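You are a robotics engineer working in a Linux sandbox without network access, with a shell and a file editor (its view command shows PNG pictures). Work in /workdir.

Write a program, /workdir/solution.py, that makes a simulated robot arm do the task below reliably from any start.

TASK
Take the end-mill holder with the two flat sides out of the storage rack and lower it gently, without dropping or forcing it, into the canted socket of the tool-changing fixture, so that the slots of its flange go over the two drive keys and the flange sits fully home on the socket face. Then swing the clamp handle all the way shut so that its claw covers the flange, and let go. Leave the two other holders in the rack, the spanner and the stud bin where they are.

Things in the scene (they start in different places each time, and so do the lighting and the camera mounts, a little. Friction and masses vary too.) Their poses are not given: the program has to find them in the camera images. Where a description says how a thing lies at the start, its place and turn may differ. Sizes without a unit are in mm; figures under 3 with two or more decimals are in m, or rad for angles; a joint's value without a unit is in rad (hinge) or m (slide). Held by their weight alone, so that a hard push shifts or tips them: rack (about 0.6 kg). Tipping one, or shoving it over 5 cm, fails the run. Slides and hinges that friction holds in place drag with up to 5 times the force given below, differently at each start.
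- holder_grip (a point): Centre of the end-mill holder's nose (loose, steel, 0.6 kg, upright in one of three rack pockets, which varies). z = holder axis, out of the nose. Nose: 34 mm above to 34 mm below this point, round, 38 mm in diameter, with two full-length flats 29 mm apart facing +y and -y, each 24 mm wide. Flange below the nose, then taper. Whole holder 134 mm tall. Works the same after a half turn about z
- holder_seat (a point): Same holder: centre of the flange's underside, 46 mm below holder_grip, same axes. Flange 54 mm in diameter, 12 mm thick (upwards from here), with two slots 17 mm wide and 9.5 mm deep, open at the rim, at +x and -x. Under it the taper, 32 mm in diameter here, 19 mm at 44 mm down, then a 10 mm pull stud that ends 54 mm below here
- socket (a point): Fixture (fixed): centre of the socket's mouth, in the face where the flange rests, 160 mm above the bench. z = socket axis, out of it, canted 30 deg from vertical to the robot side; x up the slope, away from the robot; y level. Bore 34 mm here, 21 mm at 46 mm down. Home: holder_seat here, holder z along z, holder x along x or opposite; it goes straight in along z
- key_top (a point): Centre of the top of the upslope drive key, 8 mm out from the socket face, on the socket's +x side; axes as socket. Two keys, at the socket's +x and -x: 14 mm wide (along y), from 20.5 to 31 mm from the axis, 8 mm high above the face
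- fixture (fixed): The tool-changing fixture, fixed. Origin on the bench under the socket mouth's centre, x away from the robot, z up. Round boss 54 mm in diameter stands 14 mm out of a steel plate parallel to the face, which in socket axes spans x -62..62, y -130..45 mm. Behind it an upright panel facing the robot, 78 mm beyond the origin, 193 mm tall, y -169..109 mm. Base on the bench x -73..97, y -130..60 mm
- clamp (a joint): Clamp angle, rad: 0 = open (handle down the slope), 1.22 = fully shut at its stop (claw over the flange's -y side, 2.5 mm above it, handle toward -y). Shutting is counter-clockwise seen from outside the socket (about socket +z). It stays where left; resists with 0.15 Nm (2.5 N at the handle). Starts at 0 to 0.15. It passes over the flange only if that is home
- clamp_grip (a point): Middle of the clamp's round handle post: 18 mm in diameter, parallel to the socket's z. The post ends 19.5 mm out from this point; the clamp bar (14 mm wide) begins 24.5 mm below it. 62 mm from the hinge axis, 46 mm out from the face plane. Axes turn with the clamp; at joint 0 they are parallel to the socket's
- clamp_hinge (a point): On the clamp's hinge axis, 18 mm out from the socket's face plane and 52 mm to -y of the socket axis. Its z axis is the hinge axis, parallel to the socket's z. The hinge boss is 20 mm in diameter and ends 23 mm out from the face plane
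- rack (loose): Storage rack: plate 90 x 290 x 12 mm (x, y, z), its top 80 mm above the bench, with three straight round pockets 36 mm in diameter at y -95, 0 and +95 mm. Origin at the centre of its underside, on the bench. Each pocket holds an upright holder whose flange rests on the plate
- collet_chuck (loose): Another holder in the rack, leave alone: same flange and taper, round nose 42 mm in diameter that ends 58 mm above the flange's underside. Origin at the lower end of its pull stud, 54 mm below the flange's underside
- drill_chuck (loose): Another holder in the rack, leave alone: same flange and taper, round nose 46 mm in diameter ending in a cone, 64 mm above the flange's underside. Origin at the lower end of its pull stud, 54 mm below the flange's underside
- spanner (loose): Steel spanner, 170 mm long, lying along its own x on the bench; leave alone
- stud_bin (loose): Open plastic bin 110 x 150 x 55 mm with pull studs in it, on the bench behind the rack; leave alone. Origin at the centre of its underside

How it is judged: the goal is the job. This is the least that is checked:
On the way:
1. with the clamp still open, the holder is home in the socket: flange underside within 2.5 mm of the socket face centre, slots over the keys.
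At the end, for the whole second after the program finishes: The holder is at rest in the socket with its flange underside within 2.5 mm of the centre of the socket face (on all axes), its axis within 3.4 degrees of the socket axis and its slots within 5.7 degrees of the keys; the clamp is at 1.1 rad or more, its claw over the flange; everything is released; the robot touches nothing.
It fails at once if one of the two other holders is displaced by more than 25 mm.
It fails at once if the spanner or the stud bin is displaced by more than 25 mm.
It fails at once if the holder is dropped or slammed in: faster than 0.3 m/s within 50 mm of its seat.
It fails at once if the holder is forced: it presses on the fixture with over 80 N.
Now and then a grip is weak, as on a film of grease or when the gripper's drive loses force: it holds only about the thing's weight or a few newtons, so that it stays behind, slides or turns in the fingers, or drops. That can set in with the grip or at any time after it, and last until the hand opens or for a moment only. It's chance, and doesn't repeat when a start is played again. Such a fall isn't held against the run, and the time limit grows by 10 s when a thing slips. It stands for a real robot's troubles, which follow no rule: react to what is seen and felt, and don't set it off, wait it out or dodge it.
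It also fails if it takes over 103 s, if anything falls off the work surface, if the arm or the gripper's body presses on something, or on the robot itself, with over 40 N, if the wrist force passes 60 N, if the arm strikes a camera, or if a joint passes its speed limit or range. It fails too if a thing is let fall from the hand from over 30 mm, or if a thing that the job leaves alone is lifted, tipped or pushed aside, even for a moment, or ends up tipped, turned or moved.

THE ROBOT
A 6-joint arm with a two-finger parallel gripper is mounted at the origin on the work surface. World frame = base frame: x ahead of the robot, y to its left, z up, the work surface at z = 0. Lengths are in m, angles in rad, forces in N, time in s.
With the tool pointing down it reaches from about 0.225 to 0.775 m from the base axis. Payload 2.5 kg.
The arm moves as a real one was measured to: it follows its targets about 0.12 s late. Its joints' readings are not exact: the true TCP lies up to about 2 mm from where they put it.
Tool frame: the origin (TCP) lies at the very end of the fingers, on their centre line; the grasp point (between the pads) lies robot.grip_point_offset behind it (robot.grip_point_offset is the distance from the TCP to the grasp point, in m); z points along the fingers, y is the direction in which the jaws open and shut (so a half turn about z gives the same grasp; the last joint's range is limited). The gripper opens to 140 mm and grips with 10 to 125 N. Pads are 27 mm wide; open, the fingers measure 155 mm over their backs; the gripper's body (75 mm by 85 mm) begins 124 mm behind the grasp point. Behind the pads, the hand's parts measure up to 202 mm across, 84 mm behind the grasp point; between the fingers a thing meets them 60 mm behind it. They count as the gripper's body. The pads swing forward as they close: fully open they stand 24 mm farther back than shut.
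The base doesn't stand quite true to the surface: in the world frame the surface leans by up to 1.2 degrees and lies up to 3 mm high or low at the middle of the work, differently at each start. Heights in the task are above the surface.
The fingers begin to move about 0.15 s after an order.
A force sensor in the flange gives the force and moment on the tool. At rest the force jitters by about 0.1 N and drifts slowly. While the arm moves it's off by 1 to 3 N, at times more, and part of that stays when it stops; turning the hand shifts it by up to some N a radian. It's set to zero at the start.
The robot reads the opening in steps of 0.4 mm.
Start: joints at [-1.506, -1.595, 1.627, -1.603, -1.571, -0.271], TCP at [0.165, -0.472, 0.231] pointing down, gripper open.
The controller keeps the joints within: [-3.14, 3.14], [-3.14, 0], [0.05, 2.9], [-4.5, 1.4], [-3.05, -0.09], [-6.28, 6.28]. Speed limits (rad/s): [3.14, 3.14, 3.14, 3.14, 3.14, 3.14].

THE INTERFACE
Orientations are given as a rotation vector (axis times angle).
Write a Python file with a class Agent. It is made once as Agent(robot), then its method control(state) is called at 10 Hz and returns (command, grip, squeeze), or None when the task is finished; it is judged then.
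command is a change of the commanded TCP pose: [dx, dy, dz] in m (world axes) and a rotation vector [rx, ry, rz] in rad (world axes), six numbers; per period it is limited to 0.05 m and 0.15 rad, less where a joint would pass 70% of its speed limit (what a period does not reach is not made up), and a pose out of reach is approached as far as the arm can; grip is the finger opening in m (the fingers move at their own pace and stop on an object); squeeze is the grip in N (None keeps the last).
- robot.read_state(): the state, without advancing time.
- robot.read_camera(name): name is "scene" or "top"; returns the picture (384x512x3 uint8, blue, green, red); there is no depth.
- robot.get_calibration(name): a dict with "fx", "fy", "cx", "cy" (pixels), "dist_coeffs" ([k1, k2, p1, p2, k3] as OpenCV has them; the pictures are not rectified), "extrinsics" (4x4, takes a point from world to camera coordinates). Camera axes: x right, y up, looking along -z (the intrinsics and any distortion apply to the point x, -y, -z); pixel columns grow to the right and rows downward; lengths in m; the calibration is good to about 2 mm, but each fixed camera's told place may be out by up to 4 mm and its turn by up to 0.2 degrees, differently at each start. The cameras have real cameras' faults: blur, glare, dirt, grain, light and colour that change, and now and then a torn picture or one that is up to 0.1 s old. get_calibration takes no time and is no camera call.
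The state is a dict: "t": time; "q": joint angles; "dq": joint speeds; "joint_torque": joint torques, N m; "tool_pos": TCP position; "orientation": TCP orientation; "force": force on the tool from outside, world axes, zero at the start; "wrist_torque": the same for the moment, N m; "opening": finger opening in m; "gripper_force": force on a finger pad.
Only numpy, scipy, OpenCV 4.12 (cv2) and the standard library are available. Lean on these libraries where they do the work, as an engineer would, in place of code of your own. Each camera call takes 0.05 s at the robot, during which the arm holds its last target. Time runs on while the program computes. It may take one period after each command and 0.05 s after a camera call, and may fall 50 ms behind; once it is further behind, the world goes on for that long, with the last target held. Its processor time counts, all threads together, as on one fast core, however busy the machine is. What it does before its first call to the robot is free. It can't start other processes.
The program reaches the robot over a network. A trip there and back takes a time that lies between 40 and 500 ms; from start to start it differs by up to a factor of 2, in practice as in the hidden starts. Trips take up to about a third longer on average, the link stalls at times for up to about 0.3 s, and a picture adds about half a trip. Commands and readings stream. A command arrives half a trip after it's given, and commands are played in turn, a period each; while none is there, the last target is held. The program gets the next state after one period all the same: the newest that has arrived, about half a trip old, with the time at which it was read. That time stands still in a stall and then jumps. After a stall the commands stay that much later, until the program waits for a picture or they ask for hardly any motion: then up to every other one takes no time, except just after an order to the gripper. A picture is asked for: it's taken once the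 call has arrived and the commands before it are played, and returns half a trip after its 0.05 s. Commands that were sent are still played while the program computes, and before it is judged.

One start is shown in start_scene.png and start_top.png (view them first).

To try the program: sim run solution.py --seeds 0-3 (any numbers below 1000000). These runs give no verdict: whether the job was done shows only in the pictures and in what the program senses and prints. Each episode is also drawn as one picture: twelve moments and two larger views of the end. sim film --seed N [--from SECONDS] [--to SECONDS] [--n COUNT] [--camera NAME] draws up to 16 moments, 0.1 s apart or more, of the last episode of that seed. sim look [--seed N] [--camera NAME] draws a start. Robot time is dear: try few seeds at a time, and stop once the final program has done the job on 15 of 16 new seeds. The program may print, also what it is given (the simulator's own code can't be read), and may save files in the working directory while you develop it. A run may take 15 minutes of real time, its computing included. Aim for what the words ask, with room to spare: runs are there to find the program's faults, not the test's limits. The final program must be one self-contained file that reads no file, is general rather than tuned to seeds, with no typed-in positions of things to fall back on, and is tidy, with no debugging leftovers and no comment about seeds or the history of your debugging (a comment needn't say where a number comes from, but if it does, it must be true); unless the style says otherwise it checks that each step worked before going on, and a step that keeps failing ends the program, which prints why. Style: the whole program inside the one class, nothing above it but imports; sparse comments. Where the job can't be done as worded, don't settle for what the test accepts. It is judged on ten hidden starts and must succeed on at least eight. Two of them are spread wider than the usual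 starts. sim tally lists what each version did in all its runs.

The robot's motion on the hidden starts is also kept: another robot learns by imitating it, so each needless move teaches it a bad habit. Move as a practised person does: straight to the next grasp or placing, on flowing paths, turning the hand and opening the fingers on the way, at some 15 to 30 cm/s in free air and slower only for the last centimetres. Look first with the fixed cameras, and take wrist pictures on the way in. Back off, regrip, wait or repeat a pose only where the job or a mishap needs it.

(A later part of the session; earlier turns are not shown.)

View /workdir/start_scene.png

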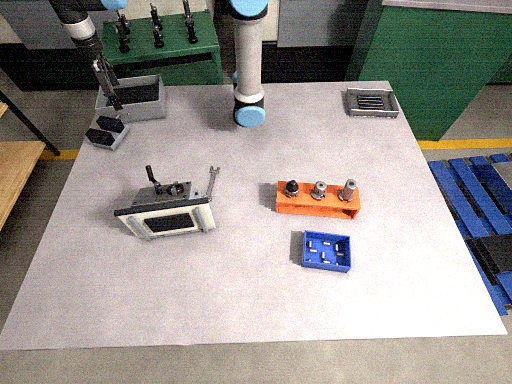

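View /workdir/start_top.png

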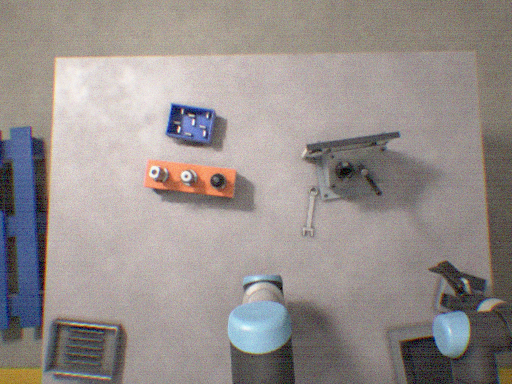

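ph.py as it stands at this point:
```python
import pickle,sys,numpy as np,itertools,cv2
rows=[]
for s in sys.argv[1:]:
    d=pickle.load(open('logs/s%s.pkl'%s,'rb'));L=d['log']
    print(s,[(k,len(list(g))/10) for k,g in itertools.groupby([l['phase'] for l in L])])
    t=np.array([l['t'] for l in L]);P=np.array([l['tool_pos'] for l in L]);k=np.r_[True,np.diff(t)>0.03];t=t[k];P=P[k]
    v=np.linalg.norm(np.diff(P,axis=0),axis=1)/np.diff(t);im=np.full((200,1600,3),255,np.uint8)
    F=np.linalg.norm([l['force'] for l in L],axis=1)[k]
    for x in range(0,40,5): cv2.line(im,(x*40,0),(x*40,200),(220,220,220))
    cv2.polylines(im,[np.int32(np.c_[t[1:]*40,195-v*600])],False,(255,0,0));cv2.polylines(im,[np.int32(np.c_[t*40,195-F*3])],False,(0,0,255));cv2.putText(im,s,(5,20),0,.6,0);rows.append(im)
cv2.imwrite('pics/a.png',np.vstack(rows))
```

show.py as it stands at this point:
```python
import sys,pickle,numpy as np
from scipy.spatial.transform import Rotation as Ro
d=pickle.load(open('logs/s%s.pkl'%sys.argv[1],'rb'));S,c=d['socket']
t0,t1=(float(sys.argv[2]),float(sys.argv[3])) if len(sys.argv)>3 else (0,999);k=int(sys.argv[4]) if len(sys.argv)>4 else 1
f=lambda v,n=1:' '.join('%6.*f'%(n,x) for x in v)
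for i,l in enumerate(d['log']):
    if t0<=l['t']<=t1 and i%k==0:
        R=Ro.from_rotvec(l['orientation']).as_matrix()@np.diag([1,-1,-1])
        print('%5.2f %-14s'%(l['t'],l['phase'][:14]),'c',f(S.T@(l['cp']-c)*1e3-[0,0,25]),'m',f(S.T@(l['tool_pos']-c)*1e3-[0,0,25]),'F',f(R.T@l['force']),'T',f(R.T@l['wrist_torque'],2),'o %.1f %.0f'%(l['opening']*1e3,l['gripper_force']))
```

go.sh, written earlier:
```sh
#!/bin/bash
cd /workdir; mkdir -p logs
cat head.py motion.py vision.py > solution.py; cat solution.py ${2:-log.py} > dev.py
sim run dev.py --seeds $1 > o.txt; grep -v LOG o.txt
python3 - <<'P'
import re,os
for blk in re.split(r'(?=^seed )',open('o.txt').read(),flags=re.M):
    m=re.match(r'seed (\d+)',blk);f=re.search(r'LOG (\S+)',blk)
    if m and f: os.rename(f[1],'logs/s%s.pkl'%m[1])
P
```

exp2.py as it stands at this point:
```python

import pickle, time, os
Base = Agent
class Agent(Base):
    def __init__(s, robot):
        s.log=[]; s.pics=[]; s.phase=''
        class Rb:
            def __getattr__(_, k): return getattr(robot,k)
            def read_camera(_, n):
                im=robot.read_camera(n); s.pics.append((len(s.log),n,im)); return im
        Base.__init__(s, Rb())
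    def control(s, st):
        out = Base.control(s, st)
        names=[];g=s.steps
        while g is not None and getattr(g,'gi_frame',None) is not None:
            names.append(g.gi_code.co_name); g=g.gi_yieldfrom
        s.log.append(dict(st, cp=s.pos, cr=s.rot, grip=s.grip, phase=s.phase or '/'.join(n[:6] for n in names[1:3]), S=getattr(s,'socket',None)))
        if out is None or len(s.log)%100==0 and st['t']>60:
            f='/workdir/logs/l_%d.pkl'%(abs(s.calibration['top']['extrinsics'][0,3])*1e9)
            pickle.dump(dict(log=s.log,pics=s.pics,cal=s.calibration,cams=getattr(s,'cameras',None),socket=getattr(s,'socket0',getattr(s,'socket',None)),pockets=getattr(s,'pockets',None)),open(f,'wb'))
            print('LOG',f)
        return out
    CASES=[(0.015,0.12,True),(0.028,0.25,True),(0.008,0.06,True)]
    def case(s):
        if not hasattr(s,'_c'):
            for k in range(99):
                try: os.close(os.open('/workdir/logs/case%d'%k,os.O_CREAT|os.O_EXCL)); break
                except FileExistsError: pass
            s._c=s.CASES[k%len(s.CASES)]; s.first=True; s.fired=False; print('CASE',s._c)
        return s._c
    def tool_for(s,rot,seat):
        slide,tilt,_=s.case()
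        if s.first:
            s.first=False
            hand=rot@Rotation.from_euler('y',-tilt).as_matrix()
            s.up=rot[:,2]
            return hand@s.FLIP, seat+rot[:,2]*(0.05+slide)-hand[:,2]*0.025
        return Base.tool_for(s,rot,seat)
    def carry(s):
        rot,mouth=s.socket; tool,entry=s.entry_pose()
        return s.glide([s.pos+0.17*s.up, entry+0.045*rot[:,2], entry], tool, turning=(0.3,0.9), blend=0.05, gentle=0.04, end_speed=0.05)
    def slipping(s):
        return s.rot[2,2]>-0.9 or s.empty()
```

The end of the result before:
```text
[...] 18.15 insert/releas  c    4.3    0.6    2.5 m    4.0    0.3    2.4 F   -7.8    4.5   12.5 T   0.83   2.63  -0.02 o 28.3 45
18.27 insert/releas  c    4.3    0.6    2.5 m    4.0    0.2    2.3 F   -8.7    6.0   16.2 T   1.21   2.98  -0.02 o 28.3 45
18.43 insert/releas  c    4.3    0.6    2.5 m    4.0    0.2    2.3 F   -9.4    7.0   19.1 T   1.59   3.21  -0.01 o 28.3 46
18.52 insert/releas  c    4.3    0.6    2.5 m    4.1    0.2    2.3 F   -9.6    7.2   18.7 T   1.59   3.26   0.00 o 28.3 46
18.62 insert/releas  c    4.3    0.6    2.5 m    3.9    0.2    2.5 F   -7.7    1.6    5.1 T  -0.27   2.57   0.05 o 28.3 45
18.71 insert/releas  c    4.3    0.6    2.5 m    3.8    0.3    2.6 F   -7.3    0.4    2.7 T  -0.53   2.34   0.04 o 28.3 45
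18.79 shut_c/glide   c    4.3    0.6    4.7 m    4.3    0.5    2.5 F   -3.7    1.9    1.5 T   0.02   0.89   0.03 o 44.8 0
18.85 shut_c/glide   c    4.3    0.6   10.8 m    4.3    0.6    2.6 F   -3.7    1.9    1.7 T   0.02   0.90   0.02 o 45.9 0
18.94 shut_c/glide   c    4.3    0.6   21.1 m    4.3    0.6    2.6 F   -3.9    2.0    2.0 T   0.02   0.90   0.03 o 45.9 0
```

```bash
cd /workdir && cp log.py inj.py && cat >> inj.py <<'E'

Logged = Agent
class Agent(Logged):
    CASES=open('/workdir/cases.txt').read().split()
    def __init__(s, robot):
        for k in range(99):
            try: os.close(os.open('/workdir/logs/case%d'%k,os.O_CREAT|os.O_EXCL)); break
            except FileExistsError: pass
        s.case=s.CASES[k%len(s.CASES)]; print('CASE',s.case); s.fired=0; s.n=0; s.lowers=0
        Logged.__init__(s, robot)
    def lower(s, twist):
        s.lowers+=1
        if s.case=='twist': twist+=0.1
        return Logged.lower(s, twist)
    def control(s, st):
        st=dict(st)
        if s.feel is not None and s.n==0: s.n=1; s.z0=st['tool_pos'][2]
        rise=st['tool_pos'][2]-s.z0 if s.n else 0
        if s.case=='weak' and s.n and s.fired<2:
            if rise>0.012: s.fired=1
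            if s.fired==1:
                st['gripper_force']=min(st['gripper_force'],28)
                if s.grip>0.03: s.fired=2
        if s.case=='blip' and s.n and not s.fired and s.rot[2,2]>-0.96:
            s.fired=1; st['gripper_force']-=6
        out=Logged.control(s, st)
        if out is None: return out
        if s.case=='stay' and s.n and s.fired<14:
            s.fired+=1; out=(out[0],0.033,out[2])
        if s.case=='lost' and s.lowers==1 and s.fired<14 and (s.fired or s.seat_in_socket(*s.tool_pose())[2]<0.0065):
            s.fired+=1; out=(out[0],0.033,out[2])
        return out
E
echo stay weak blip twist lost > cases.txt; rm -f logs/case*; ./go.sh 31-35 inj.py; python3 ph.py 31 32 33 34 35
```

```text
seed 31: ran (34.58 s, 2.38 s of it while the program computed)
  peaks (forces smoothed over 0.04 s; joint_speed as a share of its limit): {'wrist_N': 31.45, 'joint_speed': 0.42}
  printed:
    CASE stay
    0.0 find_clamp 0.11
    0.0 survey (array([ 0.644, -0.189,  0.164]), array([0.467, 0.202, 0.083]))
    11.3 brake [0.0328 0.    ]
    11.3 brake [0.0328 0.    ]
    13.3 spot [0.467 0.201 0.083]
    25.7 lower (True, array([0.8, 0.9, 1.3]), array([0.5, 0.9]))
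    31.6 find_clamp 1.2
seed 32: ran (30.55 s, 1.9 s of it while the program computed)
  peaks (forces smoothed over 0.04 s; joint_speed as a share of its limit): {'wrist_N': 21.12, 'joint_speed': 0.5}
  printed:
    CASE weak
    0.0 find_clamp 0.16
    0.0 survey (array([ 0.498, -0.297,  0.161]), array([0.443, 0.181, 0.081]))
    9.7 brake [ 0.0283 28.    ]
    11.8 put_back True
    21.4 lower (True, array([ 1. , -3.4,  0.8]), array([ 0.5, -3.3]))
    28.0 find_clamp 1.25
seed 33: ran (25.73 s, 1.99 s of it while the program computed)
  peaks (forces smoothed over 0.04 s; joint_speed as a share of its limit): {'wrist_N': 37.62, 'joint_speed': 0.31}
  printed:
    CASE twist
    0.0 find_clamp 0.02
    0.0 survey (array([ 0.681, -0.032,  0.16 ]), array([0.4  , 0.232, 0.08 ]))
    16.0 lower (False, array([1. , 2.5, 4.7]), array([0.3, 2.4]))
    16.0 find_flange_height 0.002
    23.3 find_clamp 1.25
seed 34: ran (30.29 s, 2.29 s of it while the program computed)
  peaks (forces smoothed over 0.04 s; joint_speed as a share of its limit): {'wrist_N': 53.87, 'joint_speed': 0.37}
  printed:
    CASE blip
    0.0 find_clamp -0.01
    0.0 survey (array([ 0.608, -0.132,  0.161]), array([0.417, 0.084, 0.081]))
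    11.0 brake [2.83000e-02 4.45751e+01]
    14.2 find_in_hand (array([-0.002,  0.   ,  0.026]), np.float64(0.04))
    21.4 lower (True, array([-1.6,  2.5,  0.2]), array([-2.1,  2.5]))
    27.4 find_clamp 1.19
seed 35: ran (27.6 s, 2.5 s of it while the program computed)
  peaks (forces smoothed over 0.04 s; joint_speed as a share of its limit): {'wrist_N': 25.84, 'joint_speed': 0.47}
  printed:
    CASE lost
    0.0 find_clamp 0.12
    0.0 survey (array([ 0.547, -0.184,  0.16 ]), array([0.62 , 0.206, 0.083]))
    16.3 lower (False, array([1.8, 1.2, 4. ]), array([2.1, 0.9]))
    16.3 brake [0.0306 0.    ]
    18.9 spot [ 0.547 -0.184  0.16 ]
    25.2 find_clamp 1.23
seed 31 drawn, picture: /workdir/pics/film_76_31.png
seed 32 drawn, picture: /workdir/pics/film_76_32.png
seed 33 drawn, picture: /workdir/pics/film_76_33.png
seed 34 drawn, picture: /workdir/pics/film_76_34.png
seed 35 drawn, picture: /workdir/pics/film_76_35.png
5 run
31 [('fetch/glide', 4.0), ('fetch/take_h', 0.9), ('fetch/until', 0.8), ('fetch/g', 0.8), ('reloca/releas', 0.9), ('reloca/glide', 1.2), ('fetch/glide', 1.4), ('fetch/take_h', 0.8), ('fetch/until', 3.2), ('insert/g', 5.4), ('insert/releas', 0.7), ('shut_c/glide', 1.7), ('shut_c', 0.2), ('shut_c/swing', 2.3), ('shut_c', 0.2), ('shut_c/glide', 0.9), ('', 0.1)]
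32 [('fetch/glide', 3.8), ('fetch/take_h', 0.7), ('fetch/until', 0.9), ('fetch/g', 2.9), ('fetch/take_h', 0.7), ('fetch/until', 3.6), ('insert/g', 5.3), ('insert/releas', 0.6), ('shut_c/glide', 1.7), ('shut_c', 0.2), ('shut_c/swing', 3.0), ('shut_c', 0.2), ('shut_c/glide', 0.9), ('', 0.1)]
33 [('fetch/glide', 3.9), ('fetch/take_h', 0.6), ('fetch/until', 2.9), ('insert/g', 4.9), ('insert/releas', 0.5), ('shut_c/glide', 1.7), ('shut_c', 0.2), ('shut_c/swing', 2.9), ('shut_c', 0.2), ('shut_c/glide', 0.9), ('', 0.1)]
34 [('fetch/glide', 3.5), ('fetch/take_h', 0.8), ('fetch/until', 1.7), ('fetch/g', 0.8), ('fetch/realig', 2.8), ('insert/g', 5.9), ('insert/releas', 0.7), ('shut_c/glide', 1.7), ('shut_c', 0.2), ('shut_c/swing', 2.3), ('shut_c', 0.2), ('shut_c/glide', 0.9), ('', 0.1)]
35 [('fetch/glide', 4.2), ('fetch/take_h', 0.7), ('fetch/until', 3.3), ('insert/g', 3.9), ('reloca/releas', 1.5), ('reloca/glide', 1.1), ('shut_c/glide', 1.5), ('shut_c', 0.2), ('shut_c/swing', 2.3), ('shut_c', 0.2), ('shut_c/glide', 0.9), ('', 0.1)]
```

```bash
cd /workdir && python3 show.py 33 12.5 17.5 1; python3 show.py 34 15 23 1
```

```text
12.50 insert/g       c   -3.4   -0.0   15.3 m   -2.8    0.0   23.2 F   -4.0   -1.0   -4.1 T   0.15   1.80  -0.03 o 28.3 44
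12.60 insert/g       c   -3.5   -0.0   14.2 m   -3.1   -0.0   21.3 F   -3.9   -0.6   -4.2 T   0.16   1.80  -0.03 o 28.3 44
12.71 insert/g       c   -2.5    1.0   13.1 m   -3.3    0.1   19.4 F   -3.2   -0.5   -3.3 T   0.35   1.36  -0.03 o 28.3 44
12.80 insert/g       c   -1.5    2.0   12.1 m   -3.3    0.1   18.1 F   -1.9    0.0   -2.8 T   0.51   1.01  -0.02 o 28.3 44
12.86 insert/g       c   -1.0    2.3   11.2 m   -3.3    0.2   17.3 F   -1.5    0.5   -2.7 T   0.60   0.80  -0.03 o 28.3 44
12.98 insert/g       c   -0.9    2.4   10.4 m   -3.4    0.3   15.7 F   -0.2    1.2   -2.3 T   0.79   0.38  -0.02 o 28.3 44
12.99 insert/g       c   -0.8    2.4    9.7 m   -3.4    0.3   15.6 F   -0.2    0.8   -2.3 T   0.80   0.36  -0.02 o 28.3 44
12.99 insert/g       c   -0.7    2.4    9.7 m   -3.4    0.3   15.6 F   -0.2    0.8   -2.3 T   0.80   0.36  -0.02 o 28.3 44
13.24 insert/g       c   -0.7    2.4    9.3 m   -2.8    1.3   12.6 F   -4.1   -1.6   -4.1 T   0.09   1.54  -0.03 o 28.3 44
13.38 insert/g       c   -0.6    2.4    9.1 m   -2.4    1.9   11.7 F   -4.1   -1.1   -3.9 T   0.16   1.80  -0.03 o 28.3 44
13.50 insert/g       c   -0.6    2.4    9.0 m   -2.1    2.1   11.1 F   -3.8   -1.2   -4.1 T   0.16   1.80  -0.03 o 28.3 44
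13.59 insert/g       c   -0.6    2.4    8.5 m   -1.8    2.3   10.5 F   -4.3   -1.6   -4.0 T   0.16   1.79  -0.03 o 28.3 44
13.70 insert/g       c   -0.5    2.4    7.9 m   -1.7    2.4    9.7 F   -4.4   -0.8   -4.6 T   0.16   1.81  -0.04 o 28.3 44
13.80 insert/g       c   -0.4    2.4    7.3 m   -1.5    2.4    9.1 F   -3.9   -1.4   -4.7 T   0.16   1.80  -0.02 o 28.3 44
13.89 insert/g       c   -0.1    2.4    6.8 m   -1.5    2.5    8.7 F   -4.1   -1.0   -4.7 T   0.16   1.80  -0.03 o 28.3 44
14.00 insert/g       c    0.1    2.4    6.6 m   -1.4    2.5    8.5 F   -4.0   -0.9   -4.6 T   0.16   1.80  -0.03 o 28.3 44
14.10 insert/g       c    0.1    2.4    6.3 m   -1.4    2.5    8.2 F   -4.3   -0.9   -4.3 T   0.16   1.81  -0.02 o 28.3 44
14.19 insert/g       c    0.2    2.4    5.9 m   -1.4    2.5    7.8 F   -3.6   -1.0   -4.3 T   0.16   1.80  -0.03 o 28.3 44
14.30 insert/g       c    0.4    2.4    5.4 m   -1.3    2.5    7.2 F   -3.7   -1.2   -4.3 T   0.16   1.80  -0.02 o 28.3 44
14.39 insert/g       c    0.5    2.4    4.9 m   -1.1    2.5    6.7 F   -3.6   -1.1   -3.8 T   0.16   1.80  -0.03 o 28.3 44
14.49 insert/g       c    0.7    2.4    4.4 m   -0.9    2.5    6.2 F   -3.6   -0.9   -4.0 T   0.15   1.80  -0.02 o 28.3 44
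14.58 insert/g       c    0.8    2.4    4.1 m   -0.8    2.5    6.0 F   -4.0   -0.7   -3.9 T   0.16   1.80  -0.03 o 28.3 44
14.68 insert/g       c    0.9    2.4    3.9 m   -0.7    2.5    5.7 F   -3.9   -0.9   -3.9 T   0.16   1.80  -0.03 o 28.3 44
14.80 insert/g       c    0.9    2.4    3.5 m   -0.5    2.4    5.1 F   -4.8   -0.5   -2.3 T   0.16   1.91  -0.04 o 28.3 44
14.89 insert/g       c    1.0    2.4    4.7 m   -0.2    2.4    4.9 F   -5.2   -0.4    1.4 T   0.18   2.04  -0.04 o 28.3 45
15.00 insert/g       c    0.7    2.4    4.5 m    0.3    2.5    4.7 F   -6.1   -0.6    6.4 T   0.20   2.30  -0.04 o 28.3 45
15.10 insert/g       c    0.8    2.4    4.4 m    0.7    2.4    4.6 F   -6.7   -0.4    9.9 T   0.22   2.50  -0.03 o 28.3 45
15.20 insert/g       c    0.8    2.4    4.3 m    1.0    2.5    4.5 F   -7.1   -0.3   12.4 T   0.23   2.63  -0.04 o 28.3 46
15.30 insert/g       c    0.8    2.4    4.2 m    1.2    2.5    4.4 F   -7.6    0.1   14.9 T   0.24   2.73  -0.04 o 28.3 46
15.40 insert/g       c    0.9    2.4    4.4 m    1.1    2.5    4.6 F   -4.5   -0.4    5.9 T   0.19   1.77  -0.02 o 28.3 45
15.49 insert/g       c    0.8    2.4    4.5 m    1.0    2.5    4.7 F   -2.9   -0.8    3.7 T   0.15   1.25  -0.02 o 28.3 45
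15.59 insert/g       c    0.8    2.4    4.5 m    1.0    2.5    4.7 F   -3.2   -0.5    5.9 T   0.17   1.42  -0.02 o 28.3 45
15.69 insert/g       c    0.8    2.4    4.4 m    1.1    2.5    4.6 F   -4.0   -0.3    7.1 T   0.19   1.62  -0.02 o 28.3 45
15.80 insert/g       c    0.8    2.4    4.5 m    1.1    2.5    4.7 F   -3.7   -0.4    6.0 T   0.18   1.53  -0.02 o 28.3 45
15.89 insert/g       c    0.8    2.4    4.7 m    1.0    2.5    4.7 F   -3.2   -0.5    4.4 T   0.16   1.29  -0.02 o 28.3 45
15.99 insert/releas  c    0.8    2.4    4.7 m    1.0    2.5    4.7 F   -2.7   -0.6    3.9 T   0.15   1.17  -0.02 o 28.3 45
17.00 insert/releas  c    0.8    2.4    4.7 m    0.8    2.4    4.8 F   -3.0   -1.1    2.3 T   0.10   1.24  -0.02 o 28.3 45
17.10 insert/releas  c    0.8    2.4    4.7 m    0.8    2.4    4.8 F   -2.9   -0.6    2.4 T   0.10   1.25  -0.02 o 28.3 45
17.20 insert/releas  c    0.8    2.4    4.7 m    0.8    2.4    4.8 F   -3.0   -0.9    2.2 T   0.09   1.25  -0.03 o 28.3 45
17.30 insert/releas  c    0.8    2.4    4.7 m    0.8    2.4    4.8 F   -3.2   -0.9    2.4 T   0.10   1.25  -0.03 o 28.3 45
17.40 shut_c/glide   c    0.8    2.4    6.8 m    0.8    2.4    4.7 F   -1.9   -1.0    0.7 T   0.09   0.97  -0.03 o 36.2 0
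17.50 shut_c/glide   c    0.8    2.4   12.8 m    0.8    2.4    4.7 F   -2.1   -1.0    0.7 T   0.08   0.97  -0.03 o 45.9 0
15.05 fetch/realig   c    2.9   -0.0   85.2 m    1.2    0.1  118.7 F   -1.2   -0.0   -6.4 T  -0.03   2.06  -0.04 o 28.3 45
15.15 fetch/realig   c    3.0   -0.0   78.5 m    1.4    0.1  116.1 F   -0.9    0.1   -5.2 T  -0.00   2.06  -0.05 o 28.3 45
15.21 fetch/realig   c    3.0   -0.0   71.8 m    1.3    0.1  113.7 F   -1.6   -0.1   -7.3 T  -0.00   2.09  -0.04 o 28.3 45
15.21 fetch/realig   c    3.0   -0.0   65.1 m    1.3    0.1  113.7 F   -1.6   -0.1   -7.3 T  -0.00   2.09  -0.04 o 28.3 45
15.43 fetch/realig   c    3.0   -0.0   59.0 m    1.7    0.1  102.1 F   -1.5   -0.5   -5.9 T  -0.01   2.15  -0.04 o 28.3 45
15.52 insert/g       c    3.0   -0.0   54.0 m    1.8    0.1   96.6 F   -1.8    0.3   -6.8 T  -0.03   2.14  -0.03 o 28.3 45
15.63 insert/g       c    3.0   -0.0   49.2 m    1.7    0.2   92.1 F   -1.7    0.3   -7.0 T  -0.00   2.23  -0.03 o 28.3 45
15.72 insert/g       c    3.0   -0.0   44.9 m    2.0    0.1   90.5 F   -1.2    0.1   -5.1 T  -0.03   2.17  -0.05 o 28.3 45
15.84 insert/g       c    3.0   -0.0   41.0 m    2.1    0.0   84.7 F   -1.1    0.2   -5.7 T   0.00   2.21  -0.05 o 28.3 45
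15.94 insert/g       c    2.4   -0.0   37.4 m    2.1    0.1   78.2 F   -1.9    0.1   -6.3 T  -0.01   2.21  -0.04 o 28.3 45
16.03 insert/g       c    1.4   -0.0   34.2 m    2.1    0.1   72.0 F   -1.8   -0.2   -6.3 T  -0.01   2.20  -0.04 o 28.3 45
16.15 insert/g       c    0.4   -0.0   31.3 m    2.1    0.1   64.4 F   -1.6    0.1   -6.2 T  -0.02   2.21  -0.04 o 28.3 45
16.24 insert/g       c   -0.3   -0.0   28.7 m    2.0    0.1   58.9 F   -1.2    0.2   -6.4 T  -0.01   2.21  -0.05 o 28.3 45
16.34 insert/g       c   -0.7   -0.0   26.4 m    2.0    0.1   53.7 F   -2.2   -0.1   -6.6 T  -0.02   2.21  -0.03 o 28.3 45
16.42 insert/g       c   -1.0    0.0   24.3 m    2.0    0.1   50.1 F   -2.4   -0.0   -6.1 T  -0.01   2.21  -0.04 o 28.3 45
16.54 insert/g       c   -1.4   -0.0   22.4 m    2.0    0.1   44.5 F   -1.2    0.3   -6.4 T  -0.01   2.22  -0.04 o 28.3 45
16.64 insert/g       c   -1.7   -0.0   20.6 m    1.9    0.1   40.6 F   -1.1   -0.0   -6.3 T  -0.03   2.19  -0.03 o 28.3 45
16.69 insert/g       c   -1.9   -0.0   19.1 m    1.7    0.1   38.8 F   -1.4    0.2   -5.8 T  -0.01   2.18  -0.04 o 28.3 45
16.76 insert/g       c   -2.2    0.0   17.6 m    1.2    0.1   36.5 F   -1.4   -0.2   -6.2 T  -0.01   2.20  -0.04 o 28.3 45
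16.92 insert/g       c   -2.4    0.0   16.3 m   -0.3    0.2   31.6 F   -1.4    0.7   -6.4 T  -0.01   2.23  -0.05 o 28.3 45
16.98 insert/g       c   -2.5   -0.0   15.2 m   -0.7    0.1   30.0 F   -1.2    0.4   -5.9 T  -0.01   2.21  -0.04 o 28.3 45
17.13 insert/g       c   -2.5   -0.0   14.1 m   -1.6    0.1   26.1 F   -1.4   -0.4   -6.5 T  -0.02   2.22  -0.04 o 28.3 45
17.22 insert/g       c   -2.5   -0.0   13.1 m   -1.9    0.1   24.3 F   -0.9   -0.4   -6.6 T  -0.02   2.20  -0.05 o 28.3 45
17.34 insert/g       c   -2.5   -0.0   12.2 m   -2.3    0.2   21.8 F   -1.5    0.2   -6.1 T  -0.00   2.21  -0.04 o 28.3 45
17.40 insert/g       c   -2.5   -0.0   11.4 m   -2.5    0.2   20.8 F   -2.1    0.1   -5.9 T  -0.00   2.22  -0.03 o 28.3 45
17.40 insert/g       c   -2.5   -0.0   11.4 m   -2.5    0.2   20.8 F   -2.1    0.1   -5.9 T  -0.00   2.22  -0.03 o 28.3 45
17.61 insert/g       c   -2.5   -0.0   10.9 m   -3.1    0.2   17.5 F   -1.7    0.2   -5.9 T  -0.01   2.21  -0.04 o 28.3 45
17.71 insert/g       c   -2.5   -0.0   10.7 m   -3.3    0.1   16.2 F   -2.2   -0.4   -6.2 T  -0.01   2.22  -0.03 o 28.3 45
17.83 insert/g       c   -2.5   -0.0   10.4 m   -3.4    0.2   14.7 F   -1.9    0.3   -5.9 T   0.07   2.16  -0.03 o 28.3 45
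17.93 insert/g       c   -2.4    1.0   10.3 m   -3.4    0.2   13.7 F   -1.5    0.7   -6.0 T   0.23   2.00  -0.04 o 28.3 45
18.04 insert/g       c   -2.3    2.0   10.1 m   -3.3    0.3   12.6 F   -0.7    1.1   -5.6 T   0.41   1.85  -0.05 o 28.3 45
18.14 insert/g       c   -2.2    2.6    9.7 m   -3.3    0.4   11.7 F   -0.1    1.3   -5.6 T   0.54   1.74  -0.05 o 28.3 45
18.23 insert/g       c   -2.1    2.7    9.2 m   -3.2    0.4   11.1 F    0.2    1.8   -5.5 T   0.65   1.64  -0.05 o 28.3 45
18.34 insert/g       c   -2.0    2.7    8.6 m   -3.2    0.4   10.5 F    0.2    1.6   -5.3 T   0.74   1.55  -0.05 o 28.3 45
18.43 insert/g       c   -1.8    2.7    8.2 m   -3.1    0.5   10.2 F    0.1    1.6   -5.4 T   0.80   1.53  -0.05 o 28.3 45
18.52 insert/g       c   -1.5    2.5    8.1 m   -3.1    0.6   10.0 F    0.3    0.8   -5.4 T   0.52   1.56  -0.05 o 28.3 45
18.62 insert/g       c   -1.4    2.5    7.8 m   -3.2    1.1    9.8 F   -0.8   -0.0   -6.0 T   0.08   1.91  -0.04 o 28.3 45
18.68 insert/g       c   -1.3    2.5    7.7 m   -3.2    1.6    9.6 F   -1.1   -0.2   -5.7 T   0.02   2.16  -0.05 o 28.3 45
18.84 insert/g       c   -1.3    2.5    7.1 m   -3.2    2.6    9.1 F   -1.8   -0.1   -5.7 T   0.01   2.19  -0.04 o 28.3 45
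18.91 insert/g       c   -1.1    2.5    6.8 m   -3.1    2.7    8.7 F   -1.9   -0.3   -5.6 T   0.01   2.19  -0.03 o 28.3 45
19.05 insert/g       c   -0.9    2.5    6.3 m   -3.0    2.8    8.0 F   -1.7   -0.1   -6.1 T  -0.00   2.21  -0.03 o 28.3 45
19.14 insert/g       c   -0.8    2.5    5.8 m   -2.8    2.8    7.6 F   -1.8   -0.1   -6.3 T  -0.00   2.22  -0.04 o 28.3 45
19.25 insert/g       c   -0.7    2.5    5.5 m   -2.5    2.7    7.4 F   -1.7   -0.1   -6.0 T  -0.02   2.20  -0.04 o 28.3 45
19.34 insert/g       c   -0.6    2.5    5.1 m   -2.3    2.7    7.0 F   -1.9    0.1   -6.0 T  -0.01   2.20  -0.04 o 28.3 45
19.45 insert/g       c   -0.5    2.5    4.8 m   -2.2    2.7    6.5 F   -1.8    0.4   -6.3 T  -0.01   2.21  -0.03 o 28.3 45
19.55 insert/g       c   -0.4    2.5    4.6 m   -2.1    2.7    6.2 F   -2.1    0.0   -6.3 T  -0.01   2.22  -0.04 o 28.3 45
19.65 insert/g       c   -0.4    2.5    4.3 m   -2.0    2.7    5.8 F   -2.1   -0.2   -6.2 T  -0.01   2.21  -0.03 o 28.3 45
19.73 insert/g       c   -0.3    2.5    4.1 m   -1.9    2.7    5.5 F   -1.8    0.0   -6.0 T  -0.01   2.20  -0.03 o 28.3 45
19.83 insert/g       c   -0.3    2.5    3.8 m   -1.7    2.7    5.0 F   -2.2   -0.1   -6.3 T  -0.01   2.21  -0.02 o 28.3 45
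19.89 insert/g       c   -0.2    2.5    3.6 m   -1.7    2.7    4.8 F   -2.0   -0.1   -6.4 T  -0.01   2.21  -0.03 o 28.3 45
19.96 insert/g       c   -0.2    2.5    3.4 m   -1.6    2.7    4.6 F   -2.1   -0.0   -6.4 T  -0.02   2.21  -0.03 o 28.3 45
20.15 insert/g       c   -0.2    2.5    3.0 m   -1.5    2.7    4.0 F   -2.2   -0.2   -6.1 T  -0.02   2.21  -0.03 o 28.3 45
20.24 insert/g       c   -0.1    2.5    2.6 m   -1.4    2.7    3.8 F   -2.1   -0.4   -6.3 T  -0.02   2.21  -0.03 o 28.3 45
20.34 insert/g       c   -0.1    2.5    2.4 m   -1.4    2.7    3.6 F   -2.3   -0.3   -6.2 T  -0.01   2.21  -0.03 o 28.3 45
20.45 insert/g       c   -0.1    2.5    2.1 m   -1.3    2.7    3.3 F   -2.0   -0.3   -6.1 T  -0.01   2.21  -0.03 o 28.3 45
20.51 insert/g       c   -0.1    2.5    1.9 m   -1.3    2.7    3.1 F   -2.3   -0.4   -6.1 T  -0.01   2.21  -0.03 o 28.3 45
20.57 insert/g       c   -0.1    2.5    1.8 m   -1.2    2.7    3.0 F   -1.9   -0.1   -6.1 T  -0.00   2.21  -0.03 o 28.3 45
20.68 insert/g       c   -0.1    2.5    1.5 m   -1.2    2.7    2.7 F   -2.1   -0.6   -6.2 T  -0.01   2.20  -0.04 o 28.3 45
20.84 insert/g       c   -0.1    2.5    1.1 m   -1.1    2.7    2.1 F   -1.7   -0.4   -6.4 T  -0.01   2.21  -0.04 o 28.3 45
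20.95 insert/g       c   -0.1    2.5    0.7 m   -1.1    2.7    1.8 F   -1.7   -0.3   -6.2 T  -0.01   2.21  -0.03 o 28.3 45
21.05 insert/g       c   -0.1    2.5    0.4 m   -1.1    2.7    1.5 F   -1.6    0.1   -5.5 T   0.00   2.22  -0.04 o 28.3 45
21.15 insert/g       c   -0.1    2.5    0.3 m   -1.0    2.7    1.5 F   -2.0    0.0   -2.8 T   0.09   2.42  -0.06 o 28.3 45
21.25 insert/g       c   -0.1    2.5    0.2 m   -0.9    2.6    1.4 F   -2.1    0.2   -1.0 T   0.13   2.55  -0.06 o 28.3 45
21.35 insert/g       c   -0.1    2.5    1.3 m   -0.8    2.6    1.3 F   -2.9    0.4    2.3 T   0.21   2.75  -0.07 o 28.3 46
21.45 insert/releas  c   -0.1    2.5    1.3 m   -0.6    2.5    1.2 F   -3.2    1.1    7.5 T   0.30   3.05  -0.08 o 28.3 46
21.52 insert/releas  c   -0.1    2.5    1.3 m   -0.4    2.5    1.1 F   -3.8    1.4   10.3 T   0.46   3.21  -0.10 o 28.3 47
21.65 insert/releas  c   -0.1    2.5    1.3 m   -0.1    2.5    1.0 F   -4.0    3.0   16.3 T   0.84   3.59  -0.13 o 28.3 47
21.72 insert/releas  c   -0.1    2.5    1.3 m    0.1    2.5    0.9 F   -3.9    2.8   16.9 T   0.69   3.40  -0.10 o 28.3 47
21.82 insert/releas  c   -0.1    2.5    1.3 m    0.2    2.5    0.9 F   -3.0    2.7   16.6 T   0.69   3.20  -0.10 o 28.3 47
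21.94 insert/releas  c   -0.1    2.5    1.3 m   -0.0    2.4    1.1 F   -2.0    0.7    6.5 T   0.09   2.53  -0.05 o 28.3 46
22.04 insert/releas  c   -0.1    2.5    1.3 m   -0.3    2.4    1.2 F   -0.4   -0.5   -0.0 T  -0.19   1.87  -0.01 o 28.3 45
22.13 shut_c/glide   c   -0.1    2.5    3.4 m   -0.1    2.5    1.3 F    1.6   -0.2   -1.1 T  -0.02   1.01  -0.03 o 44.0 0
22.25 shut_c/glide   c   -0.1    2.5    9.5 m   -0.1    2.5    1.3 F    1.5   -0.2   -1.0 T  -0.02   1.02  -0.03 o 45.9 0
22.29 shut_c/glide   c   -0.1    2.5   19.8 m   -0.1    2.5    1.3 F    1.5   -0.1   -1.1 T  -0.02   1.03  -0.04 o 45.9 0
22.36 shut_c/glide   c   -0.1    2.5   34.1 m   -0.1    2.5    1.3 F    1.6   -0.2   -0.9 T  -0.02   1.02  -0.03 o 45.9 0
22.55 shut_c/glide   c   -0.8    1.6   52.1 m   -0.1    2.5    1.3 F    1.7   -0.2   -1.3 T  -0.02   1.02  -0.04 o 45.9 0
22.64 shut_c/glide   c   -5.5   -4.3   67.0 m   -0.1    2.6    1.3 F    1.7   -0.1   -1.0 T  -0.02   1.02  -0.03 o 45.9 0
22.74 shut_c/glide   c  -14.7  -15.9   76.0 m   -0.2    2.5    2.1 F    2.1    0.2   -1.3 T  -0.01   1.01  -0.04 o 45.9 0
22.82 shut_c/glide   c  -27.7  -32.4   79.0 m   -0.2    2.6    4.2 F    1.6    0.3   -1.4 T  -0.02   1.03  -0.04 o 45.9 0
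22.94 shut_c/glide   c  -40.3  -48.3   77.4 m   -0.3    2.6   12.3 F    1.8    0.1   -2.1 T  -0.03   1.02  -0.03 o 45.9 0
```

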